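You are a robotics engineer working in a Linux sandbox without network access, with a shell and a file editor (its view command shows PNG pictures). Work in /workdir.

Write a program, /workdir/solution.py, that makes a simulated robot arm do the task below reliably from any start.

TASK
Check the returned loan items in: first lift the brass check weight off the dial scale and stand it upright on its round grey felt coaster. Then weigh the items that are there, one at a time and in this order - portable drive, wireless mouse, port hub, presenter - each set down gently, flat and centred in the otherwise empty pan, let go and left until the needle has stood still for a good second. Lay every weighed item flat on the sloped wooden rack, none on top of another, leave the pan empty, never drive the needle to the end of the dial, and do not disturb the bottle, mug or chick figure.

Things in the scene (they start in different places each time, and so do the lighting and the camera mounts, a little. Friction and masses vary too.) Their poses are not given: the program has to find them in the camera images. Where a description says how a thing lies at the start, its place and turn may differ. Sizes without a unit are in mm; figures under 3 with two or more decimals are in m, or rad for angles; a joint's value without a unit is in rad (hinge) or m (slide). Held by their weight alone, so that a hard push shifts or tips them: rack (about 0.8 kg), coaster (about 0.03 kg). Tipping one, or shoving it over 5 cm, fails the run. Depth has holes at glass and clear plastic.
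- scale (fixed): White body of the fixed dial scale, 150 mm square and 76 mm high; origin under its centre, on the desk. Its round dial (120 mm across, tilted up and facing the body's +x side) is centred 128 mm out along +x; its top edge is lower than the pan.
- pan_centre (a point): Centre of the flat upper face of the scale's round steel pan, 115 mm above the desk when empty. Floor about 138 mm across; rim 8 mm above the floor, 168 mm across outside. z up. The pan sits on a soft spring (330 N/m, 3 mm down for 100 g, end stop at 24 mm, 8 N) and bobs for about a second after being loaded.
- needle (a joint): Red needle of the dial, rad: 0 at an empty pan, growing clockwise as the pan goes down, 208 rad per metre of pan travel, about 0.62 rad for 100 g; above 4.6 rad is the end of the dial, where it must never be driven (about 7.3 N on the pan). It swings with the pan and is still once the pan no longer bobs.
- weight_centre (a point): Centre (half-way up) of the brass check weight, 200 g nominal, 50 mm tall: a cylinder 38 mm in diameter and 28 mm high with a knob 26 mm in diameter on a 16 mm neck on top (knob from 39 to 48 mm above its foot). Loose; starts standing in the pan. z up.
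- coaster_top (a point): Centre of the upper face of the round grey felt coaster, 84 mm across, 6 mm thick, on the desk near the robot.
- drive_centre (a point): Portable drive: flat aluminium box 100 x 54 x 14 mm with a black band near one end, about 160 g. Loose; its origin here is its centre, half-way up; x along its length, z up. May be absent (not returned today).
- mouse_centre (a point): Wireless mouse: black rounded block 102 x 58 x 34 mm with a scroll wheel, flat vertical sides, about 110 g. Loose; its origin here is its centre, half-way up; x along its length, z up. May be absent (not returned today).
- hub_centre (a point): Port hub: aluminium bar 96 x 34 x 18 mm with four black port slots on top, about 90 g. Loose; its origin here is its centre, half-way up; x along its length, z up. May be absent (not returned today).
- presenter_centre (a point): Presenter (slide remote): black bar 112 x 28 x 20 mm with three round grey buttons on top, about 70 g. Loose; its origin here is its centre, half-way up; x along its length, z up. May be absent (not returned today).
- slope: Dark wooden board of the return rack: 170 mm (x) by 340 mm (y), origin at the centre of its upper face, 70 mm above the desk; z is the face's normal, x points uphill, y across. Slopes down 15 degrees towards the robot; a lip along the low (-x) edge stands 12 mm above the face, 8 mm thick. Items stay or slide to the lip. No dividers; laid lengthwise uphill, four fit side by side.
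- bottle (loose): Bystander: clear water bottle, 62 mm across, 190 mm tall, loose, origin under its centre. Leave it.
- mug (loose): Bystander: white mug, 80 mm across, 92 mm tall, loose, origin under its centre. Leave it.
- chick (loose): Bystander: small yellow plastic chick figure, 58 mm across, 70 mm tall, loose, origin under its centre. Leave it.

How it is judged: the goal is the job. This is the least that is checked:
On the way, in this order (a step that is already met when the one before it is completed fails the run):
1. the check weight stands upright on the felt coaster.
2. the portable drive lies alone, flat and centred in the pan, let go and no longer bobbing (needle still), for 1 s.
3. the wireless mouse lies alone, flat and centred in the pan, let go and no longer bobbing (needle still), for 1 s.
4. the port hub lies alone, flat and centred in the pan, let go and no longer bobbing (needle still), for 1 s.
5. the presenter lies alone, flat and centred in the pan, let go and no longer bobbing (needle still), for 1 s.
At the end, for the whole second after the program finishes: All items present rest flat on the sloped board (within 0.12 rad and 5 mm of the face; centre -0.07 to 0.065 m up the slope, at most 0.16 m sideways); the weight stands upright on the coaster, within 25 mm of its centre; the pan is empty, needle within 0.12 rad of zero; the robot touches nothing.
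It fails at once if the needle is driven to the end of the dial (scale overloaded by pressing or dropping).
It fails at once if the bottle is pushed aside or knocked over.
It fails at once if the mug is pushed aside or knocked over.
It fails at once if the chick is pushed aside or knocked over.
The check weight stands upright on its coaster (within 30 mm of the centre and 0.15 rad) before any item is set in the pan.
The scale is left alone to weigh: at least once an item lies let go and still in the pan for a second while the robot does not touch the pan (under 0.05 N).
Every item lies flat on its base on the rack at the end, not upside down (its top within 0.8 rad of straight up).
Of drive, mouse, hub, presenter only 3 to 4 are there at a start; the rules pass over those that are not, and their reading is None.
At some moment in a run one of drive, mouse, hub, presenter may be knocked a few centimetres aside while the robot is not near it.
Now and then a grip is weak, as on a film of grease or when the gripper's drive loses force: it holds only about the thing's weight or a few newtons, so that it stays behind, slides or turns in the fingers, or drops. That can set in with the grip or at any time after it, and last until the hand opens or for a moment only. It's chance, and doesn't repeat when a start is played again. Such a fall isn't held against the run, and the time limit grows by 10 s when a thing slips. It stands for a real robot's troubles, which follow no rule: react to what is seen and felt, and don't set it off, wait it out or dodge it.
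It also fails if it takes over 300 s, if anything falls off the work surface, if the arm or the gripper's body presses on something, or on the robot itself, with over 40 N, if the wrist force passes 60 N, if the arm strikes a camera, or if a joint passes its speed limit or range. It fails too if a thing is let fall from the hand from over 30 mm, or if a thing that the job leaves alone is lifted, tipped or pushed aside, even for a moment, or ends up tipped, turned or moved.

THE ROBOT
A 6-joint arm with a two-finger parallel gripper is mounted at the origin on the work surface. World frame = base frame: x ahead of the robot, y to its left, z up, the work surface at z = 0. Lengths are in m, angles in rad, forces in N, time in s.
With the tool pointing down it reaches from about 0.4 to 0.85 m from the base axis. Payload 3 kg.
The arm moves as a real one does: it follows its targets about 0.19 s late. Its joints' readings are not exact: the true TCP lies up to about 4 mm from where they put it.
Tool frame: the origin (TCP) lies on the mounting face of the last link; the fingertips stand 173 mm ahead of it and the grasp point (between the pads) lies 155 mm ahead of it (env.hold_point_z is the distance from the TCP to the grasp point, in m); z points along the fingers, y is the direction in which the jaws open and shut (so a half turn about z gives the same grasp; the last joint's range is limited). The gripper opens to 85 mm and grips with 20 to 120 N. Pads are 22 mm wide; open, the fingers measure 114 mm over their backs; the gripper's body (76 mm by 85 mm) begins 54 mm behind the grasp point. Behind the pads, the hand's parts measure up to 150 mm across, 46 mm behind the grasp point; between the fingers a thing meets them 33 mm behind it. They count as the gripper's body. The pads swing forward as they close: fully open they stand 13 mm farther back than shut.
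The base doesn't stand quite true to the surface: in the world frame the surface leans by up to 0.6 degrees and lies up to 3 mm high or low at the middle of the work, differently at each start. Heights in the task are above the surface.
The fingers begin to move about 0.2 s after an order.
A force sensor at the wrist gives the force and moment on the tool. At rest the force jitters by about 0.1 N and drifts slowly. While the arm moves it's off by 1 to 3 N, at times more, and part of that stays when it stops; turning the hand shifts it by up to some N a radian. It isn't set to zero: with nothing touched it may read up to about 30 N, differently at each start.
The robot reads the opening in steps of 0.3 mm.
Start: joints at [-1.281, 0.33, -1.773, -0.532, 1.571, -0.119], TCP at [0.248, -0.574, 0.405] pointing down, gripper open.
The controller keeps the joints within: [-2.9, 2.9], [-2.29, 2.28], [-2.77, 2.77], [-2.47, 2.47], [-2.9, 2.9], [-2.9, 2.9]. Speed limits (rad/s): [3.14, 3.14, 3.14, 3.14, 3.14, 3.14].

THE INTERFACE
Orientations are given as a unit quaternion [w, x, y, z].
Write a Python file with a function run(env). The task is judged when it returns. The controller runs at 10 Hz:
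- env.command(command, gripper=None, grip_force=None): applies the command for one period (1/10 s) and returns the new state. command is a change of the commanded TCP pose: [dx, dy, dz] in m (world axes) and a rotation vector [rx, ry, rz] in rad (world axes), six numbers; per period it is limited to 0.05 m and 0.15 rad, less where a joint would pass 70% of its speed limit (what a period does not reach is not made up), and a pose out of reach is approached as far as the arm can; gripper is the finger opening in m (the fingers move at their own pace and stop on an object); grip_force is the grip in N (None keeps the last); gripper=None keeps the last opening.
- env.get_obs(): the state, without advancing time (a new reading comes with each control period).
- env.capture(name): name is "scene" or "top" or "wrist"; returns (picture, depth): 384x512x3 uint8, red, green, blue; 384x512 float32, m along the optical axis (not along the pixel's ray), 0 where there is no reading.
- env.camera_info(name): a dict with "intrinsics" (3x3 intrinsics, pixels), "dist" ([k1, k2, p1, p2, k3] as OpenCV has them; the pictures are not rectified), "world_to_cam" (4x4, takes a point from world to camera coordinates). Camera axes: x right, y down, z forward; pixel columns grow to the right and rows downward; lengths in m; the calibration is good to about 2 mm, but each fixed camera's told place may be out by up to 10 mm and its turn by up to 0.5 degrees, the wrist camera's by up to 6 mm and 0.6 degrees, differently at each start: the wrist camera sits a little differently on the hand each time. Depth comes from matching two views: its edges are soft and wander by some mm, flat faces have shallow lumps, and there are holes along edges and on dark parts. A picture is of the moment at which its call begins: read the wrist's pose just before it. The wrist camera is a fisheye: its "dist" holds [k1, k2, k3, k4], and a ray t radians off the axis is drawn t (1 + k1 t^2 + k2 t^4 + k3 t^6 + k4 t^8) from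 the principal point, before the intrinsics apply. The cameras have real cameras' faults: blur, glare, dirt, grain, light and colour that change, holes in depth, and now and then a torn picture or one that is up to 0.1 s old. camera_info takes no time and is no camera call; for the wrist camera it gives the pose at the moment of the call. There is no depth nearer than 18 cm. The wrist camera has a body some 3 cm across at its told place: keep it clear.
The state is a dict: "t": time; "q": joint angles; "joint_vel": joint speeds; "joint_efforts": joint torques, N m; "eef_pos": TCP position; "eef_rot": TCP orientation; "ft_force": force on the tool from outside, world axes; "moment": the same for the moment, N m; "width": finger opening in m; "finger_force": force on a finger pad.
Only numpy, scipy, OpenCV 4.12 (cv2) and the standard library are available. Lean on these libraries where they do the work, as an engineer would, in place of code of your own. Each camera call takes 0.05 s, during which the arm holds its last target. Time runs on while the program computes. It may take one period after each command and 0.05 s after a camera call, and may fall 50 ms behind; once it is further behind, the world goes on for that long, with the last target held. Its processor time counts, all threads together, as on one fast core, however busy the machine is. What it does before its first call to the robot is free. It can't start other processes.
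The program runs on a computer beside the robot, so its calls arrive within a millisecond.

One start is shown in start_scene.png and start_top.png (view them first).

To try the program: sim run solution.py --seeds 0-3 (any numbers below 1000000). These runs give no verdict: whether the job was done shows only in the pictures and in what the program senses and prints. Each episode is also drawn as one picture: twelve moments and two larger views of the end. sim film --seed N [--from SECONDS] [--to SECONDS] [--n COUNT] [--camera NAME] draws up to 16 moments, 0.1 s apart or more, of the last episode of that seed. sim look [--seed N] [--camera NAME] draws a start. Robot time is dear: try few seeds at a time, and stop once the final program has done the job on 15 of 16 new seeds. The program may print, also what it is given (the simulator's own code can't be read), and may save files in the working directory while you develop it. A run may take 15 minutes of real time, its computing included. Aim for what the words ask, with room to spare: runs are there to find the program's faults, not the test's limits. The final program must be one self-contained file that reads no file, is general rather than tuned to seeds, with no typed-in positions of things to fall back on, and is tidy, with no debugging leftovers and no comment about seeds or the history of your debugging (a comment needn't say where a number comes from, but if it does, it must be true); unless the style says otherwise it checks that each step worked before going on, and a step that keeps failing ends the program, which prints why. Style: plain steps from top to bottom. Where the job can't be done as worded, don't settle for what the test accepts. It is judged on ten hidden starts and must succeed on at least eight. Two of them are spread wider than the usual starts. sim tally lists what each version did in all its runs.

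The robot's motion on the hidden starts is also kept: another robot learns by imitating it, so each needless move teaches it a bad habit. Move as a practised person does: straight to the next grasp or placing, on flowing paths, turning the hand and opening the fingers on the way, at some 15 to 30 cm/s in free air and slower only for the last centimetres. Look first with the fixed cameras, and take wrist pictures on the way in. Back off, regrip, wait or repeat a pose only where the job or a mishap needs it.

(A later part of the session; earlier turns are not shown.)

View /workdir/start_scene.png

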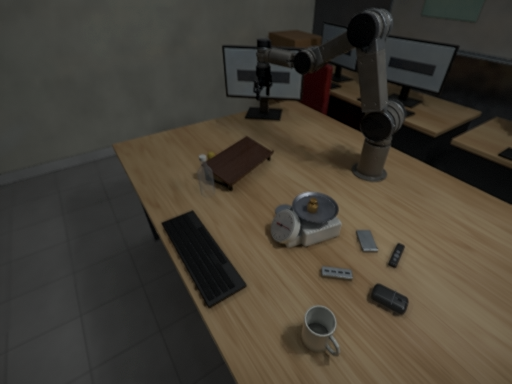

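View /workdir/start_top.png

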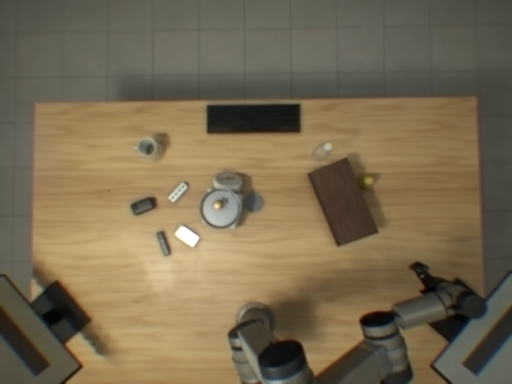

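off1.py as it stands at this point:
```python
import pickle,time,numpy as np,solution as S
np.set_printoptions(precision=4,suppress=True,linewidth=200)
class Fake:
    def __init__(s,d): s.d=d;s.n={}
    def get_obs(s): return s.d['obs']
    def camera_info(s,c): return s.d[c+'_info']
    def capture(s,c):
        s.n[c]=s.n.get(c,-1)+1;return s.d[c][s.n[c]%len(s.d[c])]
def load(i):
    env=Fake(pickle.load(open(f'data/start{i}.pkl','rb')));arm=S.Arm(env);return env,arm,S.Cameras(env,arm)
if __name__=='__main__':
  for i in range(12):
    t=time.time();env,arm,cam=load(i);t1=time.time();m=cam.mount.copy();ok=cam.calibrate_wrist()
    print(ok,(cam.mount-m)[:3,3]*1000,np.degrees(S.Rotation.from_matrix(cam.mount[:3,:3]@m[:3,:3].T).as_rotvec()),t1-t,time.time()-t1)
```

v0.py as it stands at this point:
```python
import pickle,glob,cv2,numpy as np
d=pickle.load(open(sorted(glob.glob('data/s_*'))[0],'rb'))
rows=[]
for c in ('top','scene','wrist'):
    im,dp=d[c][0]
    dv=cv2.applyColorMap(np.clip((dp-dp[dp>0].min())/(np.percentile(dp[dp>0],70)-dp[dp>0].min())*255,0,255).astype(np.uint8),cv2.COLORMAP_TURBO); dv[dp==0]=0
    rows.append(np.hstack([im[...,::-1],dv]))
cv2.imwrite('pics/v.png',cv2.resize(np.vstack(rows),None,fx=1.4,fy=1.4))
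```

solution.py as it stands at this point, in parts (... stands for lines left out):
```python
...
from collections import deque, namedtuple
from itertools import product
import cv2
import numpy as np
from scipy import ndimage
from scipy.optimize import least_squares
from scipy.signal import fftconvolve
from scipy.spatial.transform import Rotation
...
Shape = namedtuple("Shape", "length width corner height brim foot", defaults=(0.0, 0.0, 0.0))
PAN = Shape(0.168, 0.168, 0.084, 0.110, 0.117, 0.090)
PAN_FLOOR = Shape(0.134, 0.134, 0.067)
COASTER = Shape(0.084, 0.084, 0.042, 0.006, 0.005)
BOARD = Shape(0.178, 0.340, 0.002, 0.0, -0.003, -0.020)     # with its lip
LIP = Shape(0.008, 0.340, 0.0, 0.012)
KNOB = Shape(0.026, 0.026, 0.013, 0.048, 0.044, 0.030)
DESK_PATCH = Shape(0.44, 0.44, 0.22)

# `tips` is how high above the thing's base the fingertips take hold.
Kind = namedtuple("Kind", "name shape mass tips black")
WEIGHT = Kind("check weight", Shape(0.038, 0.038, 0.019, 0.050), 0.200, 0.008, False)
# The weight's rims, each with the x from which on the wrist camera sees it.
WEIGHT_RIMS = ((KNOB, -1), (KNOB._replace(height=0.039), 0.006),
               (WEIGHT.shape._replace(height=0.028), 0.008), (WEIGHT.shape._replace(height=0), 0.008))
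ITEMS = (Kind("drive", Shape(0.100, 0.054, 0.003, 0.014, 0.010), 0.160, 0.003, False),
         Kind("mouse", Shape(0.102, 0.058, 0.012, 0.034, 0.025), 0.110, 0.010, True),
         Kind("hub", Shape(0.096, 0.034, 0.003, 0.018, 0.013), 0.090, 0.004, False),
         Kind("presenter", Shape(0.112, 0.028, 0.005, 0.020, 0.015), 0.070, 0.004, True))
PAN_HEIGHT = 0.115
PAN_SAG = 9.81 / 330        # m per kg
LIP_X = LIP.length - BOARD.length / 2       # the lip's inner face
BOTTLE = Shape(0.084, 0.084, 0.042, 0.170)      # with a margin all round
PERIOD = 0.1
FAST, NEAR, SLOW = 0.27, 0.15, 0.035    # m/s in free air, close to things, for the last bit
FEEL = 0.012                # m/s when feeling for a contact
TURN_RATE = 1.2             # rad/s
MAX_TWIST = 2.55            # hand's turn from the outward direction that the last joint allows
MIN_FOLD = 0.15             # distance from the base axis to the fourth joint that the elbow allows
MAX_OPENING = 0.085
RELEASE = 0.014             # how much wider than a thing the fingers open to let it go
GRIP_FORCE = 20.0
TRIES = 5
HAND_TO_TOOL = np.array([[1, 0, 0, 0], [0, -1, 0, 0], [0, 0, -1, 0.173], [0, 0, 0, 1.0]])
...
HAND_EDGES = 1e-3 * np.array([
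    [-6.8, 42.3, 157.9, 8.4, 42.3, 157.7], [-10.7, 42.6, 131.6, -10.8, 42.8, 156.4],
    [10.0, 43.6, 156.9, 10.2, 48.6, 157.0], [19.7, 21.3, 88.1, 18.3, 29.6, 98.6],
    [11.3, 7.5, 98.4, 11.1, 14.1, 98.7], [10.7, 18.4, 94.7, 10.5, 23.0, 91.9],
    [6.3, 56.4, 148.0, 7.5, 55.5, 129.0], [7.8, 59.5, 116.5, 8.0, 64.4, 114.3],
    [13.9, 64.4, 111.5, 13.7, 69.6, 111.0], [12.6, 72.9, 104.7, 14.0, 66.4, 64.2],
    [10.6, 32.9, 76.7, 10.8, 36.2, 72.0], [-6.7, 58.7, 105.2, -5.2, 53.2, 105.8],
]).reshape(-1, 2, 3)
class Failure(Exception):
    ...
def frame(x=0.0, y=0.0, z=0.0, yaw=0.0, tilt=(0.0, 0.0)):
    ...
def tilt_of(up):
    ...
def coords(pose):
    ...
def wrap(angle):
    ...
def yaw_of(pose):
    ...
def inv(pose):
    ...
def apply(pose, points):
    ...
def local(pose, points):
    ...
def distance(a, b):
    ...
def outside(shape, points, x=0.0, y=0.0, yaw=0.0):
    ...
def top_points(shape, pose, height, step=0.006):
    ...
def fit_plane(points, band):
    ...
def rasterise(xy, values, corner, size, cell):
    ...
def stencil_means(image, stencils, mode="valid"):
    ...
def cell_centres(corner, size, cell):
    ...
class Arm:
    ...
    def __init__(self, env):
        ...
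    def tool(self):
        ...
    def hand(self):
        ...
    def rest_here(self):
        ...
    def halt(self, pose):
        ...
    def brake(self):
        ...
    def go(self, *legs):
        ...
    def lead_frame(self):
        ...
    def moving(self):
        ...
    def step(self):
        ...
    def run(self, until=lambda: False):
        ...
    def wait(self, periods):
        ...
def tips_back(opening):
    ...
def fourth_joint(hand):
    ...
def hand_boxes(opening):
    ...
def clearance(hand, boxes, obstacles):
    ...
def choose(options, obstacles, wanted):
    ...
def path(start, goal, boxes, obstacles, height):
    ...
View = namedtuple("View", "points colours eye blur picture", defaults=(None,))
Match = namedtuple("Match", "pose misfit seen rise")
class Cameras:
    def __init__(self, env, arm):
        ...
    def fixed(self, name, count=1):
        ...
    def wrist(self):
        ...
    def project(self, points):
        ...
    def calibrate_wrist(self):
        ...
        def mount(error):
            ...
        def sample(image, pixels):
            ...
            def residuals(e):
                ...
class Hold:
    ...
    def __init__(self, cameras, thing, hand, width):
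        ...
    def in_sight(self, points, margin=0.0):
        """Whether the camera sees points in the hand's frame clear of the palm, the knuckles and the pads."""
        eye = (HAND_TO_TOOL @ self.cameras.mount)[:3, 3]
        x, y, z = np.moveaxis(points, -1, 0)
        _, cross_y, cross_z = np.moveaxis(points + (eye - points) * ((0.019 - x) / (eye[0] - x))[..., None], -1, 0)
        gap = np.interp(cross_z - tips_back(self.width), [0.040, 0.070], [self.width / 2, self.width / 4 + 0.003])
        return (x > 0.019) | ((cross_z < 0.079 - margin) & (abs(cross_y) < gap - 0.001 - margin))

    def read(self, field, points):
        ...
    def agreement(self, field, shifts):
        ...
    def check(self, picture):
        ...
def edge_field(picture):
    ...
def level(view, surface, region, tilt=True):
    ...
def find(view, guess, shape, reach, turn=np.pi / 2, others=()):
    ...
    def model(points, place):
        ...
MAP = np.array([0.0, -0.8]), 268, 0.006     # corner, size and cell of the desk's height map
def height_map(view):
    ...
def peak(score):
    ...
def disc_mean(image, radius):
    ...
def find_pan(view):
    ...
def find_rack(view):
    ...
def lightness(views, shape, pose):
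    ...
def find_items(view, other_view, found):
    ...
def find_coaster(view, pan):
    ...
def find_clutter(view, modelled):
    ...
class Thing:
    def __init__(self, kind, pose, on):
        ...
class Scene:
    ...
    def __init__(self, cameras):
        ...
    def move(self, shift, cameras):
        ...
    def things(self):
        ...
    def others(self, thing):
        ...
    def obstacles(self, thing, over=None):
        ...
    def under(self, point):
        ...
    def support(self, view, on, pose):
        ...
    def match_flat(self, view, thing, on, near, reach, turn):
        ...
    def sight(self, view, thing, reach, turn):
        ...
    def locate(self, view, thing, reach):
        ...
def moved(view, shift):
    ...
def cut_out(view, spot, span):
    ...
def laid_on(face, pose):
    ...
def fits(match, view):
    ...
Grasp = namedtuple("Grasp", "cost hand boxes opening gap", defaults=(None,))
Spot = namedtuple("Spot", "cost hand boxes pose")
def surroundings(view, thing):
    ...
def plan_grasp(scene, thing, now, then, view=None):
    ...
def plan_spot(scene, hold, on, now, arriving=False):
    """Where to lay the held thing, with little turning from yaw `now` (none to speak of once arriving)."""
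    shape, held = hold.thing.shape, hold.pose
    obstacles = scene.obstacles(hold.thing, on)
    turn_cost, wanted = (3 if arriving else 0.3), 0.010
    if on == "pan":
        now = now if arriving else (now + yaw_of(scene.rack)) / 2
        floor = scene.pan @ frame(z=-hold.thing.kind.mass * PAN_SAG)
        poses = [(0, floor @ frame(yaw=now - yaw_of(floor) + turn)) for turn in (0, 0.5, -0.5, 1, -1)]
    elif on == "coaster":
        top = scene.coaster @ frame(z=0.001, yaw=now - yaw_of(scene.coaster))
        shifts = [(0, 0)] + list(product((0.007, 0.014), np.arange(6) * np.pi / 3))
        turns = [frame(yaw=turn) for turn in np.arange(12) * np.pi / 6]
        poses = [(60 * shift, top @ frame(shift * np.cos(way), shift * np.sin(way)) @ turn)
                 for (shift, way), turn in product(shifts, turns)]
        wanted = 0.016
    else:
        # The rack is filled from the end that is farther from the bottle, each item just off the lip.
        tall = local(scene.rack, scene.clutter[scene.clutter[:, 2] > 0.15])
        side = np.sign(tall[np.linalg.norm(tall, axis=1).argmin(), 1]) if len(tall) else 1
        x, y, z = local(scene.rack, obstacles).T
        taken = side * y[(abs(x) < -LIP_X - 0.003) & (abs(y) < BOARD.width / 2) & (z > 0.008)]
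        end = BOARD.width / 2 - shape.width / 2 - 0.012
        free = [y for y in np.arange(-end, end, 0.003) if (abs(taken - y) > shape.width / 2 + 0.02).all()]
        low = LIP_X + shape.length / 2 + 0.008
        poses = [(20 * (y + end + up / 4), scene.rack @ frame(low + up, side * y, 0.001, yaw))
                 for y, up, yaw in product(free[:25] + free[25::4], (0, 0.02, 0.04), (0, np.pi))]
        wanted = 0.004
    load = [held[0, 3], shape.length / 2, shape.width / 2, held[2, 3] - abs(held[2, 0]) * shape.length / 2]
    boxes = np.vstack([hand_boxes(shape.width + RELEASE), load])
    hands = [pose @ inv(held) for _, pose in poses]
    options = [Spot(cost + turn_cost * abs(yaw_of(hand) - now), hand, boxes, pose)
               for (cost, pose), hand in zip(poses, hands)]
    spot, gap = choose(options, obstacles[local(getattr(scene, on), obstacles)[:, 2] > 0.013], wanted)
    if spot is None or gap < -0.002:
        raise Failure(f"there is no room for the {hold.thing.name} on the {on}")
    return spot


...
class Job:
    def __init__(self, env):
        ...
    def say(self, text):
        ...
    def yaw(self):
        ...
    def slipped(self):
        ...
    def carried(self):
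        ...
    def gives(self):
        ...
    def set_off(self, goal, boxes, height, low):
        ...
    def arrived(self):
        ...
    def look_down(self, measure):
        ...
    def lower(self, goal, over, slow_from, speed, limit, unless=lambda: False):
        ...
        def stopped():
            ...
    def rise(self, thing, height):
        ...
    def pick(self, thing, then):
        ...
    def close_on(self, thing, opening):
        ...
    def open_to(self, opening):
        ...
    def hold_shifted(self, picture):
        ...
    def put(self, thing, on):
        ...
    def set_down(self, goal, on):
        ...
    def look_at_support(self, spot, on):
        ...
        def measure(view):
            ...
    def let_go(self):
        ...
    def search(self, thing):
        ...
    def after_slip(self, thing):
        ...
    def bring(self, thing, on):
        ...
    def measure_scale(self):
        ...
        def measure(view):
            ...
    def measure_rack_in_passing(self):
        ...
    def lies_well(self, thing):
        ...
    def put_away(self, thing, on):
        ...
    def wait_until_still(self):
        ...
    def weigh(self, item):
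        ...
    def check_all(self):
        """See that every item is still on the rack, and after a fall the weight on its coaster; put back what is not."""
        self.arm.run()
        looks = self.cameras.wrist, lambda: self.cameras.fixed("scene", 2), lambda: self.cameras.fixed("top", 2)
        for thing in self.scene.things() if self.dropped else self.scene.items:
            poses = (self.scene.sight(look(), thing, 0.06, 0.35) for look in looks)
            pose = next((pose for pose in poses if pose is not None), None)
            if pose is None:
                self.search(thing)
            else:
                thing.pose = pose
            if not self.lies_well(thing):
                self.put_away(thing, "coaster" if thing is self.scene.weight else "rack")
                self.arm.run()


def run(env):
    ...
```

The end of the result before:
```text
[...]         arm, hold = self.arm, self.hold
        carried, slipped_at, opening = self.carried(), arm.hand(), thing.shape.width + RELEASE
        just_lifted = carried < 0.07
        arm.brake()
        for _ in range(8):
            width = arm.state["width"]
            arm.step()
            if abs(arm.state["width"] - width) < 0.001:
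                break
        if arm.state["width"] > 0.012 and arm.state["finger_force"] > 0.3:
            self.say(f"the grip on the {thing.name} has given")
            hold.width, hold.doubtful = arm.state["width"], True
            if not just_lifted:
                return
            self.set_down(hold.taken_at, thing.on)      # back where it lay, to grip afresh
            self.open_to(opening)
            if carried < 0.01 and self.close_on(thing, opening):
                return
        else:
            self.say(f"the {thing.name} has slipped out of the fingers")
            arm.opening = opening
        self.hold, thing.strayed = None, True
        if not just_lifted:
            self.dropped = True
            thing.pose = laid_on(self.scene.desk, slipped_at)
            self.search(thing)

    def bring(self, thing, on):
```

```bash
cd /workdir && python3 - <<'E'
s=open('solution.py').read()
s=s.replace("        x, y, z = np.moveaxis(points, -1, 0)\n","        x = points[..., 0]\n")
s=s.replace('"""See that every item is still on the rack, and after a fall the weight on its coaster; put back what is not."""','"""See that the items, and after a fall the weight too, are still in place; put back what is not."""')
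s=s.replace("# The weight's rims, each with the x from which on the wrist camera sees it.","# The weight's rims, each with the least x at which the wrist camera sees it.")
open('solution.py','w').write(s)
E
sim run solution.py --seeds 200-203
```

```text
seed 200: ran (76.08 s, 0.88 s of it while the program computed)
  peaks (forces smoothed over 0.04 s; joint_speed as a share of its limit): {'wrist_N': 5.35, 'joint_speed': 0.34}
  printed:
      0.0 s  found: drive, mouse, hub, presenter
     10.3 s  the check weight is on the coaster
     19.5 s  the drive is weighed
     26.2 s  the drive is on the rack
     37.4 s  the mouse is weighed
     43.9 s  the mouse is on the rack
     53.6 s  the hub is weighed
     59.7 s  the hub is on the rack
     68.6 s  the presenter is weighed
     74.4 s  the presenter is on the rack
     74.6 s  done
seed 201: ran (72.55 s, 0.75 s of it while the program computed)
  peaks (forces smoothed over 0.04 s; joint_speed as a share of its limit): {'wrist_N': 9.12, 'joint_speed': 0.41}
  printed:
      0.0 s  found: drive, mouse, hub, presenter
     10.2 s  the check weight is on the coaster
     19.2 s  the drive is weighed
     25.4 s  the drive is on the rack
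     34.5 s  the mouse is weighed
     40.5 s  the mouse is on the rack
     50.0 s  the hub is weighed
     55.6 s  the hub is on the rack
     64.5 s  the presenter is weighed
     70.9 s  the presenter is on the rack
     71.0 s  done
seed 202: ran (61.32 s, 0.92 s of it while the program computed)
  peaks (forces smoothed over 0.04 s; joint_speed as a share of its limit): {'wrist_N': 10.41, 'joint_speed': 0.37}
  printed:
      0.0 s  found: drive, mouse, presenter
     10.2 s  the check weight is on the coaster
     18.0 s  the drive is weighed
     24.4 s  the drive is on the rack
     34.4 s  the mouse is weighed
     37.2 s  the grip on the mouse has given
     42.4 s  the mouse is on the rack
     52.4 s  the presenter is weighed
     54.3 s  the grip on the presenter has given
     59.7 s  the presenter is on the rack
     59.9 s  done
seed 203: ran (76.03 s, 0.53 s of it while the program computed)
  peaks (forces smoothed over 0.04 s; joint_speed as a share of its limit): {'wrist_N': 12.72, 'joint_speed': 0.33}
  printed:
      0.0 s  found: drive, mouse, hub, presenter
      9.7 s  the check weight is on the coaster
     18.0 s  the drive is weighed
     24.8 s  the drive is on the rack
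     36.2 s  the mouse is weighed
     42.7 s  the mouse is on the rack
     52.2 s  the hub is weighed
     58.4 s  the hub is on the rack
     68.3 s  the presenter is weighed
     74.4 s  the presenter is on the rack
     74.5 s  done
seed 200 drawn, picture: /workdir/pics/film_68_200.png
seed 201 drawn, picture: /workdir/pics/film_68_201.png
seed 202 drawn, picture: /workdir/pics/film_68_202.png
seed 203 drawn, picture: /workdir/pics/film_68_203.png
4 run
```

```bash
cd /workdir && cat > ends.py <<'E'
import cv2,sys,glob,numpy as np
r=[]
for s in sys.argv[1:]:
    f=sorted(glob.glob(f'pics/film_*_{s}.png'),key=lambda x:int(x.split('_')[1]))[-1];im=cv2.imread(f)
    a=np.hstack([cv2.resize(im[780:1040,130:490],None,fx=1.25,fy=1.25),cv2.resize(im[780:1040,720:1080],None,fx=1.25,fy=1.25)]);cv2.putText(a,s,(5,25),0,.9,(0,0,255),2);r.append(a)
cv2.imwrite('pics/v.png',np.vstack([np.hstack(r[i:i+2]) for i in range(0,len(r),2)]))
E
python3 ends.py 200 201 202 203; sim film --seed 202 --from 35.5 --to 38.5 --n 12 --camera wrist
```

View /workdir/pics/v.png

```text
picture: /workdir/pics/part_0_202.png
```

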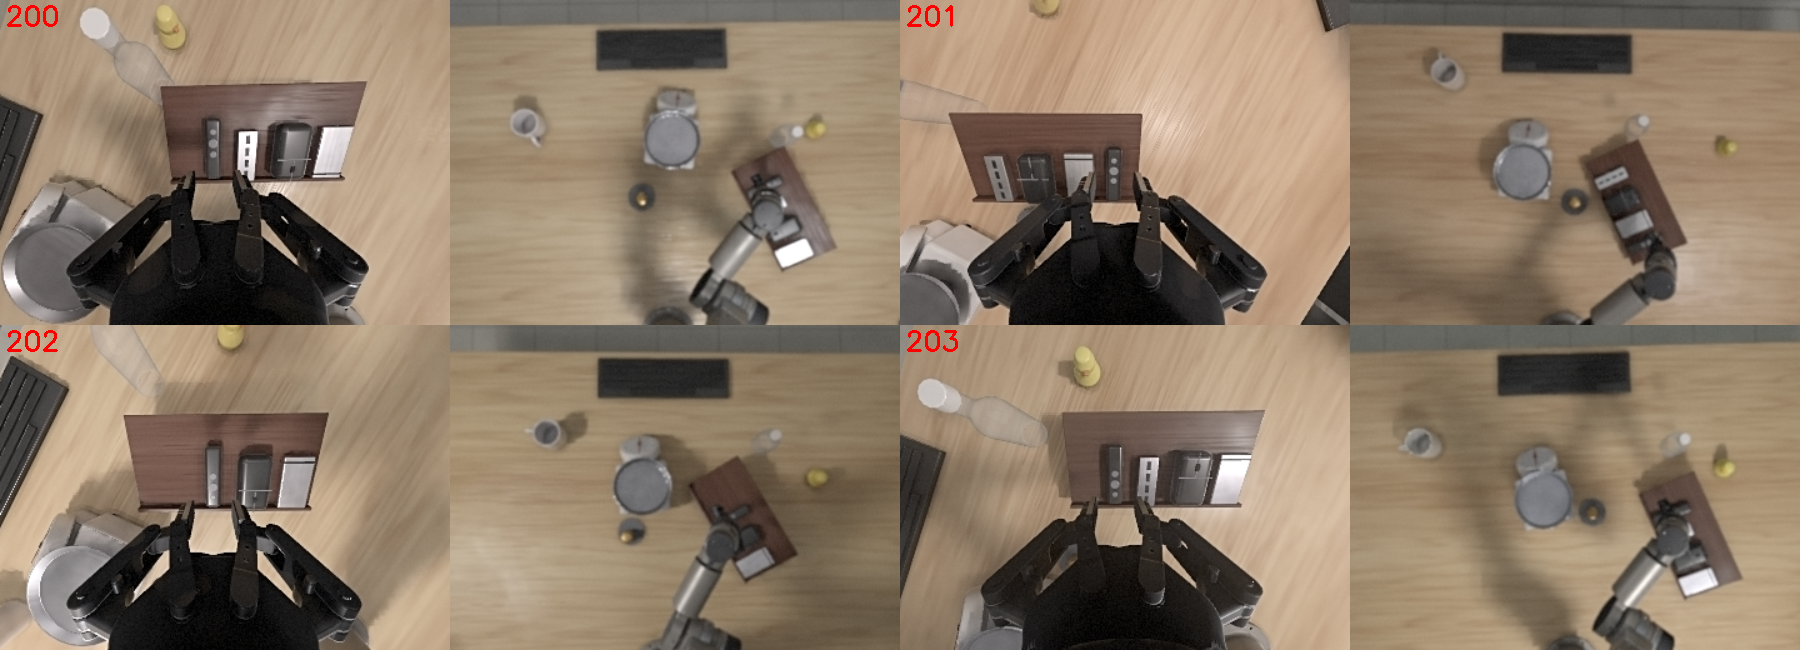

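```bash
cd /workdir && sim film --seed 202 --from 10.2 --to 10.8 --n 2 --camera wrist; sim film --seed 202 --from 59 --to 60 --n 1 --camera top; python3 -c "
import cv2,glob
for f in sorted(glob.glob('pics/part_*_202.png')): print(f,cv2.imread(f).shape)"
```

```text
picture: /workdir/pics/part_1_202.png
picture: /workdir/pics/part_2_202.png
pics/part_0_202.png (675, 1200, 3)
pics/part_1_202.png (450, 1200, 3)
pics/part_2_202.png (450, 1200, 3)
```

```bash
cd /workdir && python3 -c "
import cv2,numpy as np
a=cv2.imread('pics/part_1_202.png');b=cv2.imread('pics/part_2_202.png')
cv2.imwrite('pics/v.png',np.hstack([cv2.resize(x,None,fx=3,fy=3,interpolation=cv2.INTER_CUBIC) for x in (a[130:330,200:400],a[130:330,800:1000],b[150:350,170:370])]))"
```

View /workdir/pics/v.png

View /workdir/pics/part_0_202.png

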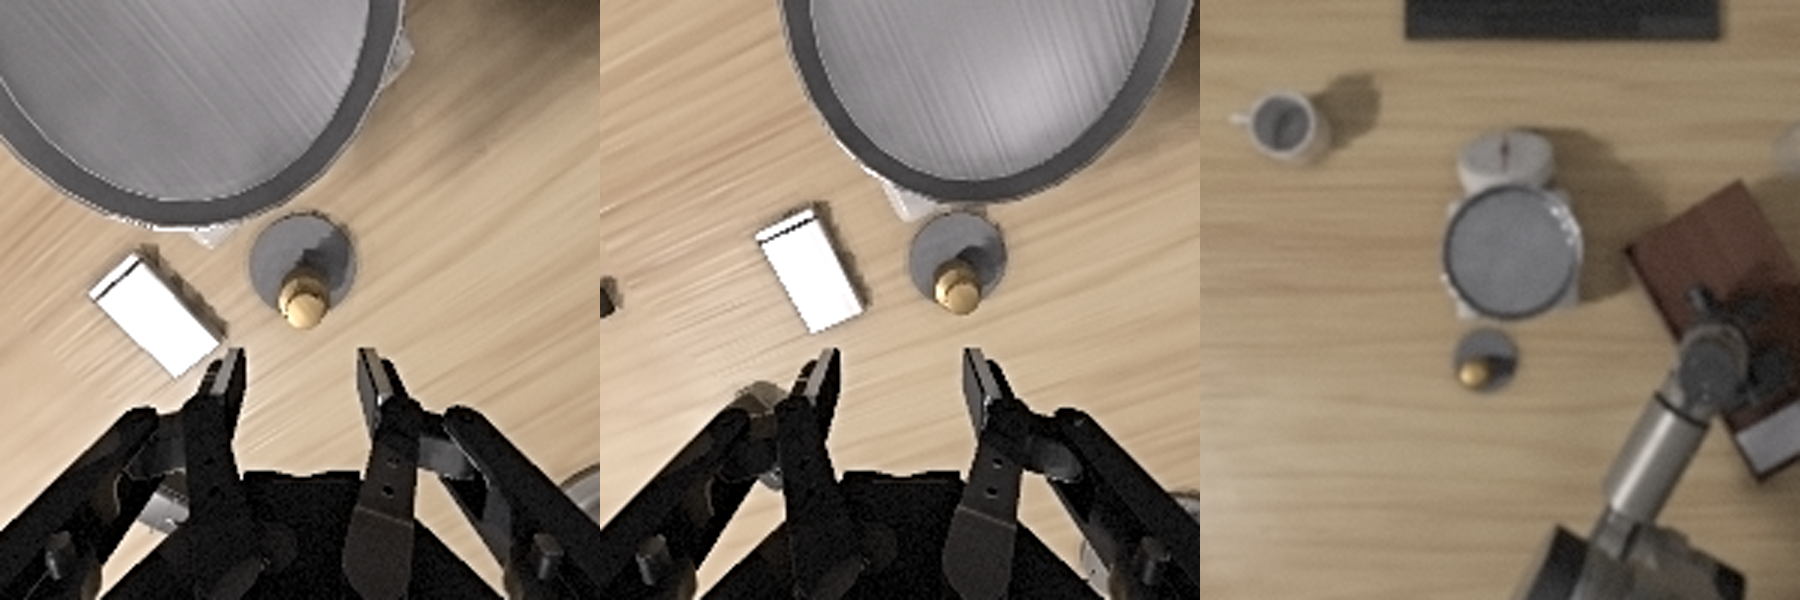

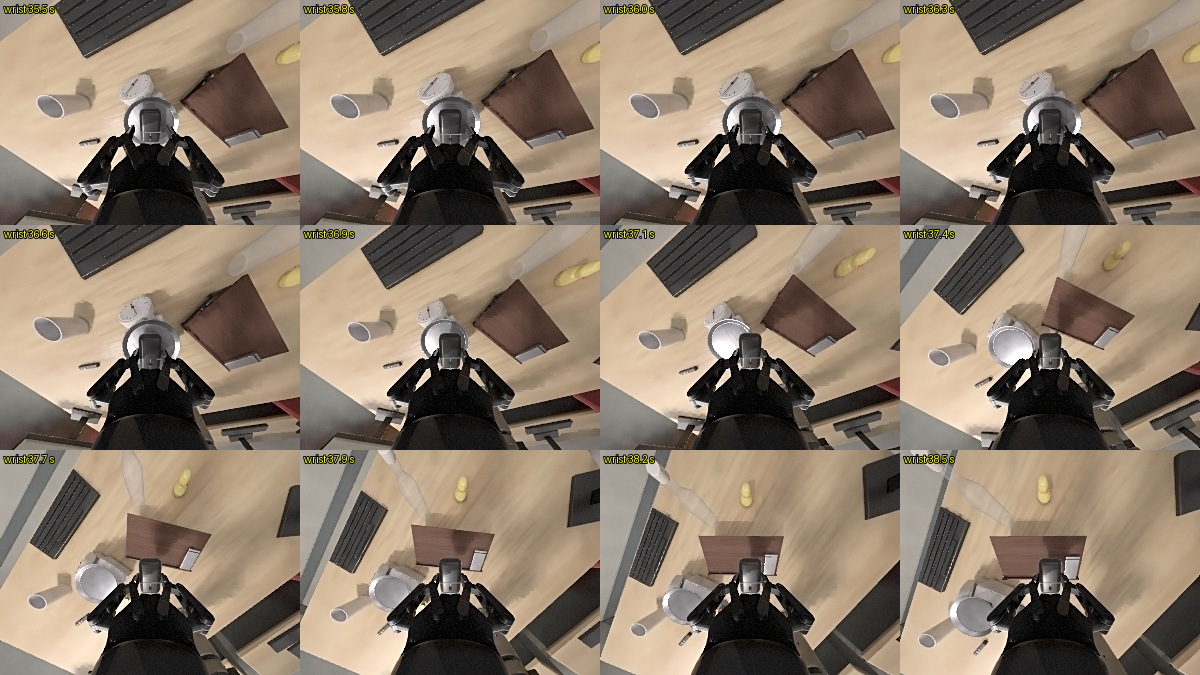

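```bash
cd /workdir && sim run solution.py --seeds 204-209 | grep -vE "is weighed|is on the|printed|drawn"; python3 ends.py 204 205 206 207 208 209
```

View /workdir/pics/v.png

```text
seed 204: ran (57.87 s, 0.82 s of it while the program computed)
  peaks (forces smoothed over 0.04 s; joint_speed as a share of its limit): {'wrist_N': 5.04, 'joint_speed': 0.3}
      0.0 s  found: drive, mouse, presenter
     56.4 s  done
seed 205: ran (59.55 s, 0.4 s of it while the program computed)
  peaks (forces smoothed over 0.04 s; joint_speed as a share of its limit): {'wrist_N': 15.29, 'joint_speed': 0.34}
      0.0 s  found: drive, mouse, presenter
     58.1 s  done
seed 206: ran (81.03 s, 0.57 s of it while the program computed)
  peaks (forces smoothed over 0.04 s; joint_speed as a share of its limit): {'wrist_N': 19.26, 'joint_speed': 0.33}
      0.0 s  found: drive, mouse, hub, presenter
     13.7 s  the grip on the drive has given
     79.5 s  done
seed 207: ran (60.6 s, 0.75 s of it while the program computed)
  peaks (forces smoothed over 0.04 s; joint_speed as a share of its limit): {'wrist_N': 5.71, 'joint_speed': 0.35}
      0.0 s  found: drive, mouse, presenter
     59.1 s  done
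seed 208: ran (69.08 s, 0.23 s of it while the program computed)
  peaks (forces smoothed over 0.04 s; joint_speed as a share of its limit): {'wrist_N': 10.85, 'joint_speed': 0.33}
      0.0 s  found: drive, mouse, hub
     36.0 s  the grip on the mouse has given
     57.0 s  found the drive on the desk
     60.6 s  the grip on the drive has given
     67.7 s  done
seed 209: ran (73.22 s, 0.32 s of it while the program computed)
  peaks (forces smoothed over 0.04 s; joint_speed as a share of its limit): {'wrist_N': 4.98, 'joint_speed': 0.33}
      0.0 s  found: drive, mouse, hub, presenter
     71.7 s  done
6 run
```

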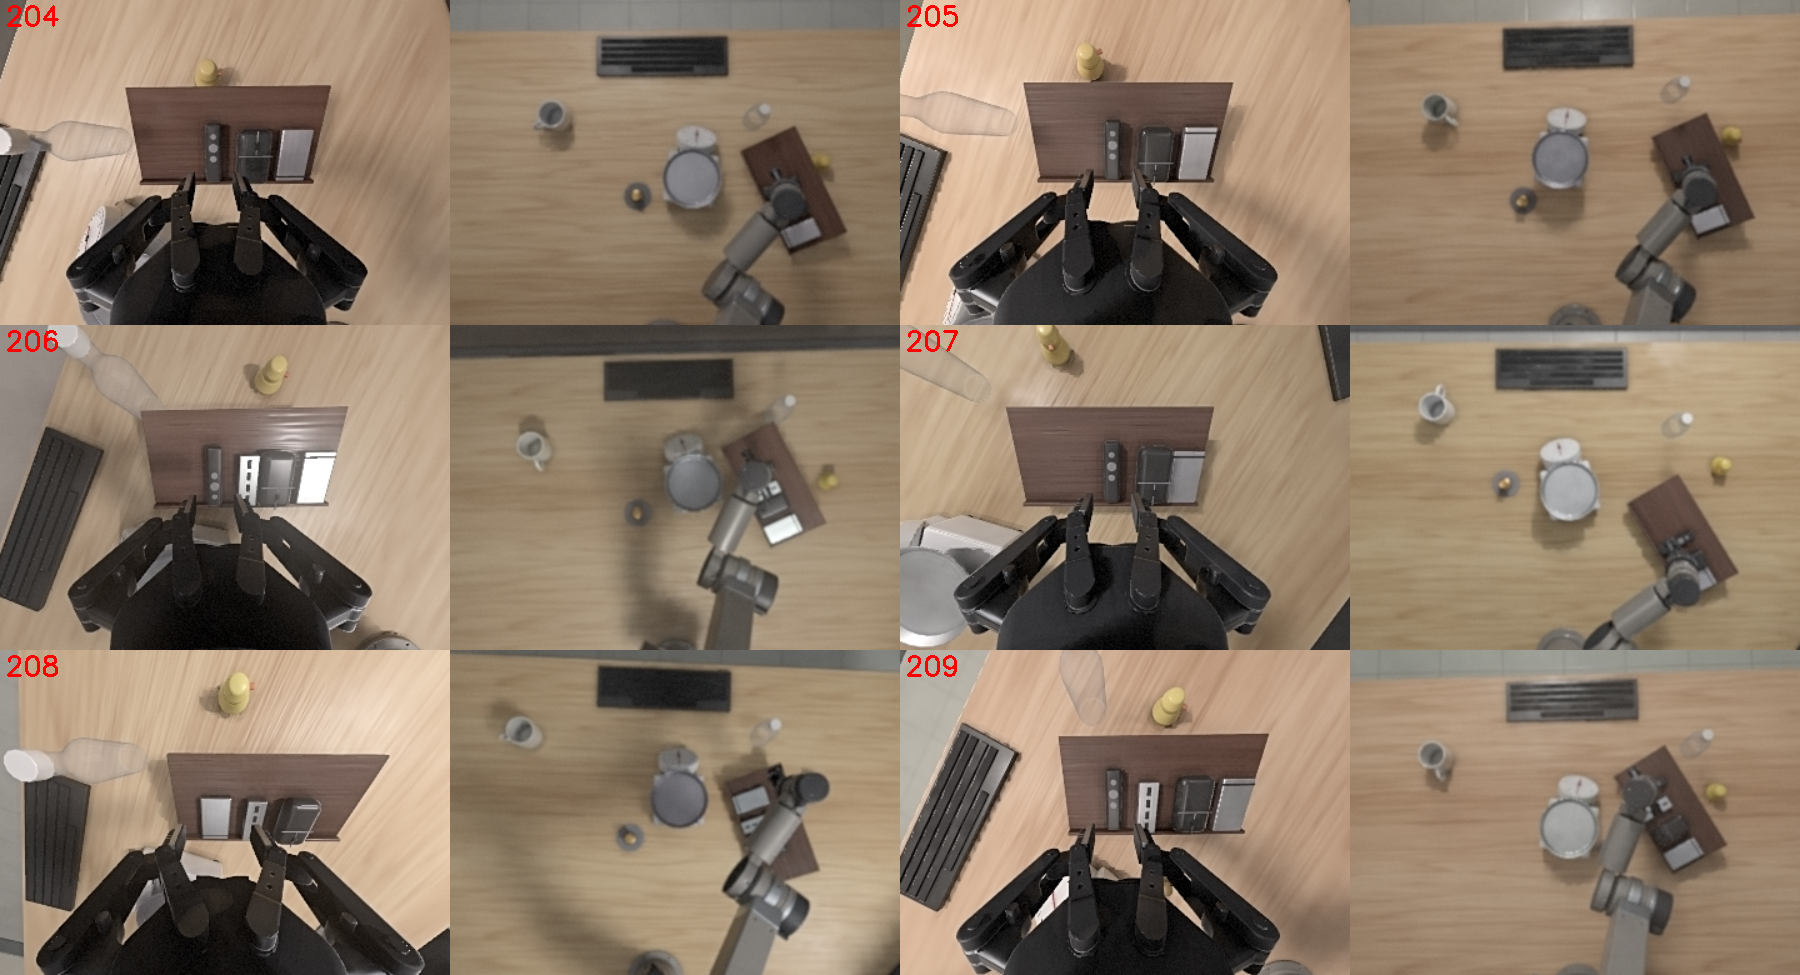

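```bash
cd /workdir && sim film --seed 208 --from 22 --to 67 --n 16 --camera wrist; ls pics/*208*; sim tally | tail -3
```

```text
picture: /workdir/pics/part_3_208.png
pics/film_74_208.png
pics/part_3_208.png
version 14, dev.py: 1 runs, on seeds 120; peak wrist force 5 N, highest fall 0 mm, largest shift of a thing to be left alone 0 mm
version 15, dev.py: 1 runs, on seeds 127; peak wrist force 10 N, highest fall 0 mm, largest shift of a thing to be left alone 0 mm
version 16, solution.py as it stands: 10 runs, on seeds 200-209; peak wrist force 19 N, highest fall 12 mm, largest shift of a thing to be left alone 0 mm
```

View /workdir/pics/part_3_208.png

View /workdir/pics/film_74_208.png

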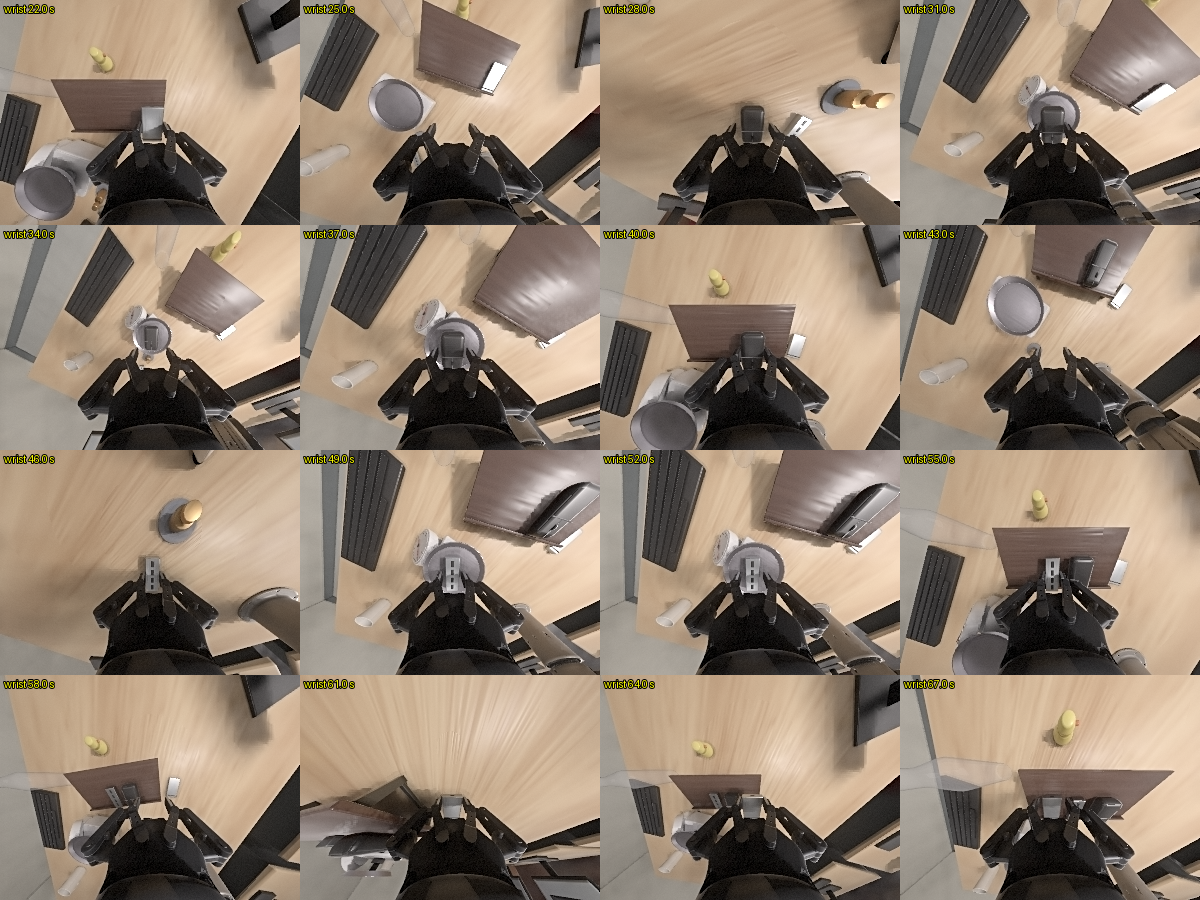

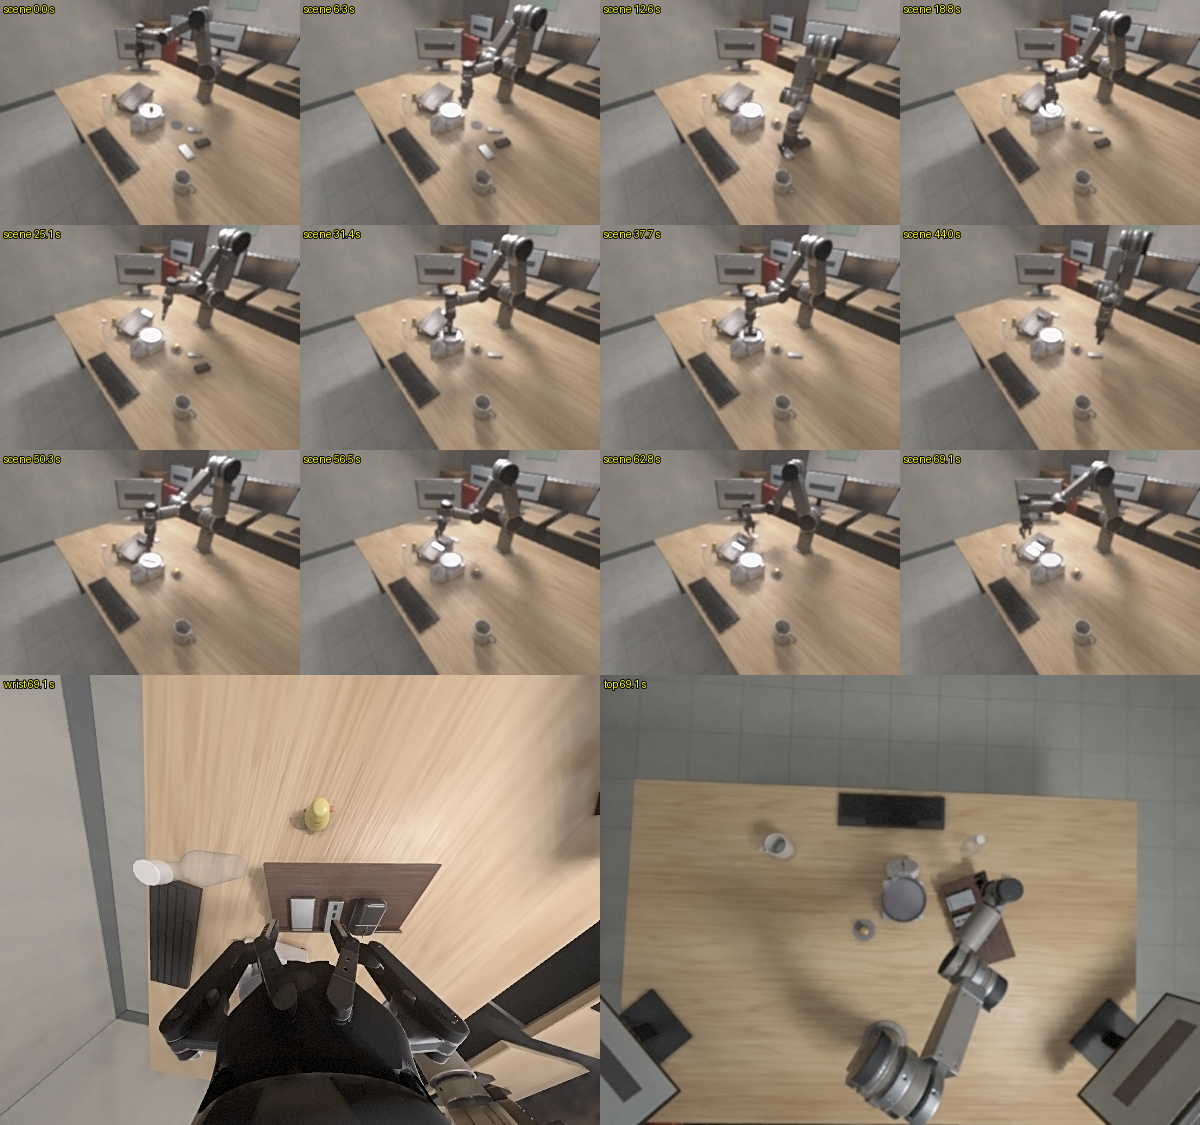

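```bash
cd /workdir && cp solution.py v8.py && python3 - <<'E'
s=open('solution.py').read()
old=s[s.index("        # The rack is filled from the end"):s.index("        wanted = 0.004")]
new='''        # The rack is filled towards the bottle, each item just off the lip. The row starts well in
        # from the board's end, so that a knock does not push an item over the edge.
        tall = local(scene.rack, scene.clutter[scene.clutter[:, 2] > 0.15])
        side = np.sign(tall[np.linalg.norm(tall, axis=1).argmin(), 1]) if len(tall) else 1
        x, y, z = local(scene.rack, obstacles).T
        taken = side * y[(abs(x) < -LIP_X - 0.003) & (abs(y) < BOARD.width / 2) & (z > 0.008)]
        first, end = 0.09 - BOARD.width / 2, BOARD.width / 2 - shape.width / 2 - 0.012
        free = sorted((max(20 * (y - first), 70 * (first - y)), y) for y in np.arange(-end, end, 0.003)
                      if (abs(taken - y) > shape.width / 2 + 0.02).all())
        low = LIP_X + shape.length / 2 + 0.008
        poses = [(cost + 5 * up, scene.rack @ frame(low + up, side * y, 0.001, yaw))
                 for (cost, y), up, yaw in product(free[:25] + free[25::4], (0, 0.02, 0.04), (0, np.pi))]
'''
s=s.replace(old,new)
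open('solution.py','w').write(s)
E
cat > off10.py <<'E'
from off1 import *
for i in list(range(100,130))+list(range(12)):
    env,arm,cam=load(i);cam.calibrate_wrist();sc=S.Scene(cam);txt=''
    sc.weight.pose=sc.coaster
    its=sc.items if i%2 else [S.Thing(k,S.frame(.5,.5),'desk') for k in S.ITEMS];sc.items=its
    for it in its:
        hold=type('H',(),dict(thing=it,pose=S.frame(z=-it.kind.tips+S.tips_back(it.shape.width))))
        try: sp=S.plan_spot(sc,hold,'rack',-.6)
        except S.Failure as e: txt+=str(e);break
        ob=sc.obstacles(it,'rack');ob=ob[S.local(sc.rack,ob)[:,2]>.013]
        p=S.local(sc.rack,sp.pose[:3,3])*1e3;it.pose=sp.pose@S.frame(-.008);it.on='rack'
        txt+=' | %s %4.0f %4.0f g%3.0f b%3.0f f%.3f'%(it.name[0],p[0],p[1],min(99,1e3*S.clearance(sp.hand,sp.boxes,ob)),min(999,1e3*S.clearance(sp.hand,sp.boxes,sc.clutter)),S.fourth_joint(sp.hand)[0])
    print(i,txt)
E
OMP_NUM_THREADS=1 OPENBLAS_NUM_THREADS=1 python3 off10.py
```

```text
100  | d  -23  -80 g 99 b 71 f0.250 | m  -22   -3 g  6 b 94 f0.278 | h  -25   69 g  4 b 98 f0.311 | p  -17  126 g  4 b 75 f0.350
101  | m  -22  -78 g 99 b 76 f0.253 | h  -25   -6 g  4 b108 f0.288 | p  -17   51 g  4 b102 f0.328
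102  | d  -23  -80 g 78 b 76 f0.177 | m  -22   -3 g  6 b146 f0.225 | h  -25   69 g  4 b124 f0.275 | p  -17  126 g  4 b 99 f0.324
103  | d  -23  -80 g 99 b 72 f0.283 | m  -22   -3 g  6 b107 f0.319 | p  -17   66 g  4 b 97 f0.362
104  | d  -23  -80 g 99 b 72 f0.185 | m  -22   -3 g  6 b110 f0.217 | h  -25   69 g  4 b 98 f0.254 | p  -17  126 g  4 b 56 f0.296
105  | d  -23  -80 g 99 b 73 f0.285 | m  -22   -3 g  6 b 98 f0.320 | h  -25   69 g  4 b 92 f0.359 | p  -17  126 g  4 b 52 f0.401
106  | d   17  -80 g 99 b 71 f0.182 | m  -22   -3 g  6 b104 f0.198 | h  -25   69 g  4 b 54 f0.249 | p  -17  126 g  4 b 39 f0.299
107  | d  -23  -80 g 99 b 72 f0.353 | m  -22   -3 g  6 b 80 f0.379 | p  -17   66 g  4 b 87 f0.415
108  | d   17  -80 g 99 b 68 f0.183 | m   -2   -3 g  6 b139 f0.186 | h  -25   69 g  4 b117 f0.199 | p  -17  126 g  4 b 76 f0.238
109  | d  -23  -80 g 89 b 72 f0.256 | m  -22   -3 g  6 b 90 f0.301 | h  -25   69 g  4 b 80 f0.348 | p  -17  126 g  4 b 41 f0.395
110  | d  -23  -80 g 99 b 68 f0.212 | m  -22   -3 g  6 b101 f0.224 | h  -25   69 g  4 b101 f0.245 | p  -17  126 g  4 b 66 f0.276
111  | m  -22  -78 g 99 b 72 f0.223 | h  -25   -6 g  4 b112 f0.233 | p  -17   51 g  4 b 97 f0.258
112  | d  -23  -80 g 99 b 88 f0.249 | m  -22   -3 g  6 b134 f0.304 | h  -25   69 g  4 b 89 f0.359 | p  -17  126 g  4 b 48 f0.410
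113  | d  -23  -80 g 99 b 72 f0.197 | m  -22   -3 g  6 b136 f0.242 | h  -25   69 g  4 b 93 f0.290 | p  -17  126 g  4 b 72 f0.337
114  | d  -23  -80 g 99 b 74 f0.332 | m  -22   -3 g  6 b 86 f0.366 | h  -25   69 g  4 b 54 f0.404 | p  -17  123 g  1 b  1 f0.443
115  | d  -23  -80 g 99 b 76 f0.184 | m  -22   -3 g  6 b132 f0.225 | h  -25   69 g  4 b 89 f0.270 | p  -17  126 g  4 b 59 f0.316
116  | d  -23  -80 g 99 b 70 f0.210 | m  -22   -3 g  6 b107 f0.230 | h  -25   69 g  4 b113 f0.257 | p  -17  126 g  4 b 96 f0.293
117  | d  -23  -80 g 83 b 77 f0.228 | m  -22   -3 g  6 b121 f0.281 | p  -17   66 g  4 b 93 f0.336
118  | d  -23  -80 g 99 b 68 f0.304 | m  -22   -3 g  6 b 90 f0.323 | h  -25   69 g  4 b 96 f0.348 | p  -17  126 g  4 b 81 f0.382
119  | d  -23  -80 g 99 b 75 f0.345 | m  -22   -3 g  6 b 81 f0.386 | h  -25   69 g  4 b 38 f0.429 | p   23  126 g  4 b 18 f0.502
120  | d  -23  -80 g 99 b 69 f0.246 | m  -22   -3 g  6 b 99 f0.269 | h  -25   69 g  4 b 91 f0.298 | p  -17  126 g  4 b 58 f0.334
121  | d  -23  -80 g 99 b 67 f0.329 | m  -22   -3 g  6 b 93 f0.362 | h  -25   69 g  4 b 54 f0.399
122  | d  -23  -80 g 99 b 74 f0.291 | m  -22   -3 g  6 b108 f0.332 | h  -25   69 g  4 b120 f0.375 | p  -17  126 g  4 b101 f0.419
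123  | d  -23  -80 g 99 b 70 f0.210 | m  -22   -3 g  6 b110 f0.232 | h  -25   69 g  4 b111 f0.262 | p  -17  126 g  4 b102 f0.299
124  | d  -23  -80 g 99 b 73 f0.241 | m  -22   -3 g  6 b143 f0.265 | h  -25   69 g  4 b134 f0.295 | p  -17  126 g  4 b102 f0.333
125  | d  -23  -80 g 54 b 76 f0.240 | m  -22   -3 g  6 b 43 f0.290 | h  -25   69 g  4 b 50 f0.340 | p  -17  126 g  4 b 93 f0.389
126  | d  -23  -80 g 99 b 79 f0.290 | m  -22   -3 g  6 b 78 f0.323 | h  -25   69 g  4 b112 f0.359 | p  -17  126 g  4 b104 f0.400
127  | d  -23  -80 g 99 b 68 f0.182 | m  -22   -3 g  6 b 72 f0.198 | h  -25   69 g  4 b 91 f0.223
128  | d  -23  -80 g 99 b 72 f0.319 | m  -22   -3 g  6 b 82 f0.354 | h  -25   69 g  4 b 75 f0.393 | p  -17  126 g  4 b 54 f0.435
129  | d  -23  -80 g 99 b 73 f0.278 | m  -22   -3 g  6 b115 f0.315 | p  -17   66 g  4 b 95 f0.359
0  | d  -23  -80 g 99 b 77 f0.291 | m  -22   -3 g  6 b107 f0.344 | h  -25   69 g  4 b 99 f0.397 | p  -17  126 g  4 b 62 f0.447
1  | m  -22  -78 g 99 b 80 f0.248 | h  -25   -6 g  4 b114 f0.290 | p  -17   51 g  4 b106 f0.334
2  | d  -23  -80 g 99 b 77 f0.356 | m  -22   -3 g  6 b 96 f0.403 | h  -25   69 g  4 b 90 f0.451 | p  -17  126 g  4 b 50 f0.498
3  | d  -23  -80 g 99 b 73 f0.340 | m  -22   -3 g  6 b 86 f0.373 | h  -25   69 g  4 b 46 f0.410 | p  -17 -144 g  1 b 46 f0.322
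4  | d   17  -80 g 99 b 87 f0.176 | m  -22   -3 g  6 b133 f0.199 | h  -25   69 g  4 b 90 f0.254 | p  -17  126 g  4 b 49 f0.305
5  | d  -23  -80 g 99 b 83 f0.321 | m  -22   -3 g  6 b 95 f0.369 | h  -25   69 g  4 b108 f0.417 | p  -17  126 g  4 b 95 f0.464
6  | d  -23  -80 g 99 b 74 f0.272 | m  -22   -3 g  6 b107 f0.313 | h  -25   69 g  4 b102 f0.357 | p  -17  126 g  4 b 64 f0.401
7  | d  -23  -80 g 99 b 74 f0.278 | m  -22   -3 g  6 b 97 f0.310 | h  -25   69 g  4 b101 f0.346 | p  -17  126 g  4 b 83 f0.387
8  | d  -23  -80 g 99 b 71 f0.240 | m  -22   -3 g  6 b102 f0.271 | h  -25   69 g  4 b110 f0.307 | p  -17  126 g  4 b 94 f0.347
9  | m  -22  -78 g 99 b 78 f0.335 | h  -25   -6 g  4 b105 f0.359 | p  -17   51 g  4 b 89 f0.391
10  | d  -23  -80 g 99 b 78 f0.283 | m  -22   -3 g  6 b 89 f0.320 | h  -25   69 g  4 b 71 f0.361 | p  -17  126 g  4 b 16 f0.404
11  | d  -23  -80 g 99 b 74 f0.201 | m  -22   -3 g  6 b 81 f0.224 | h  -25   69 g  4 b 95 f0.254 | p  -17  126 g  4 b 52 f0.292
```

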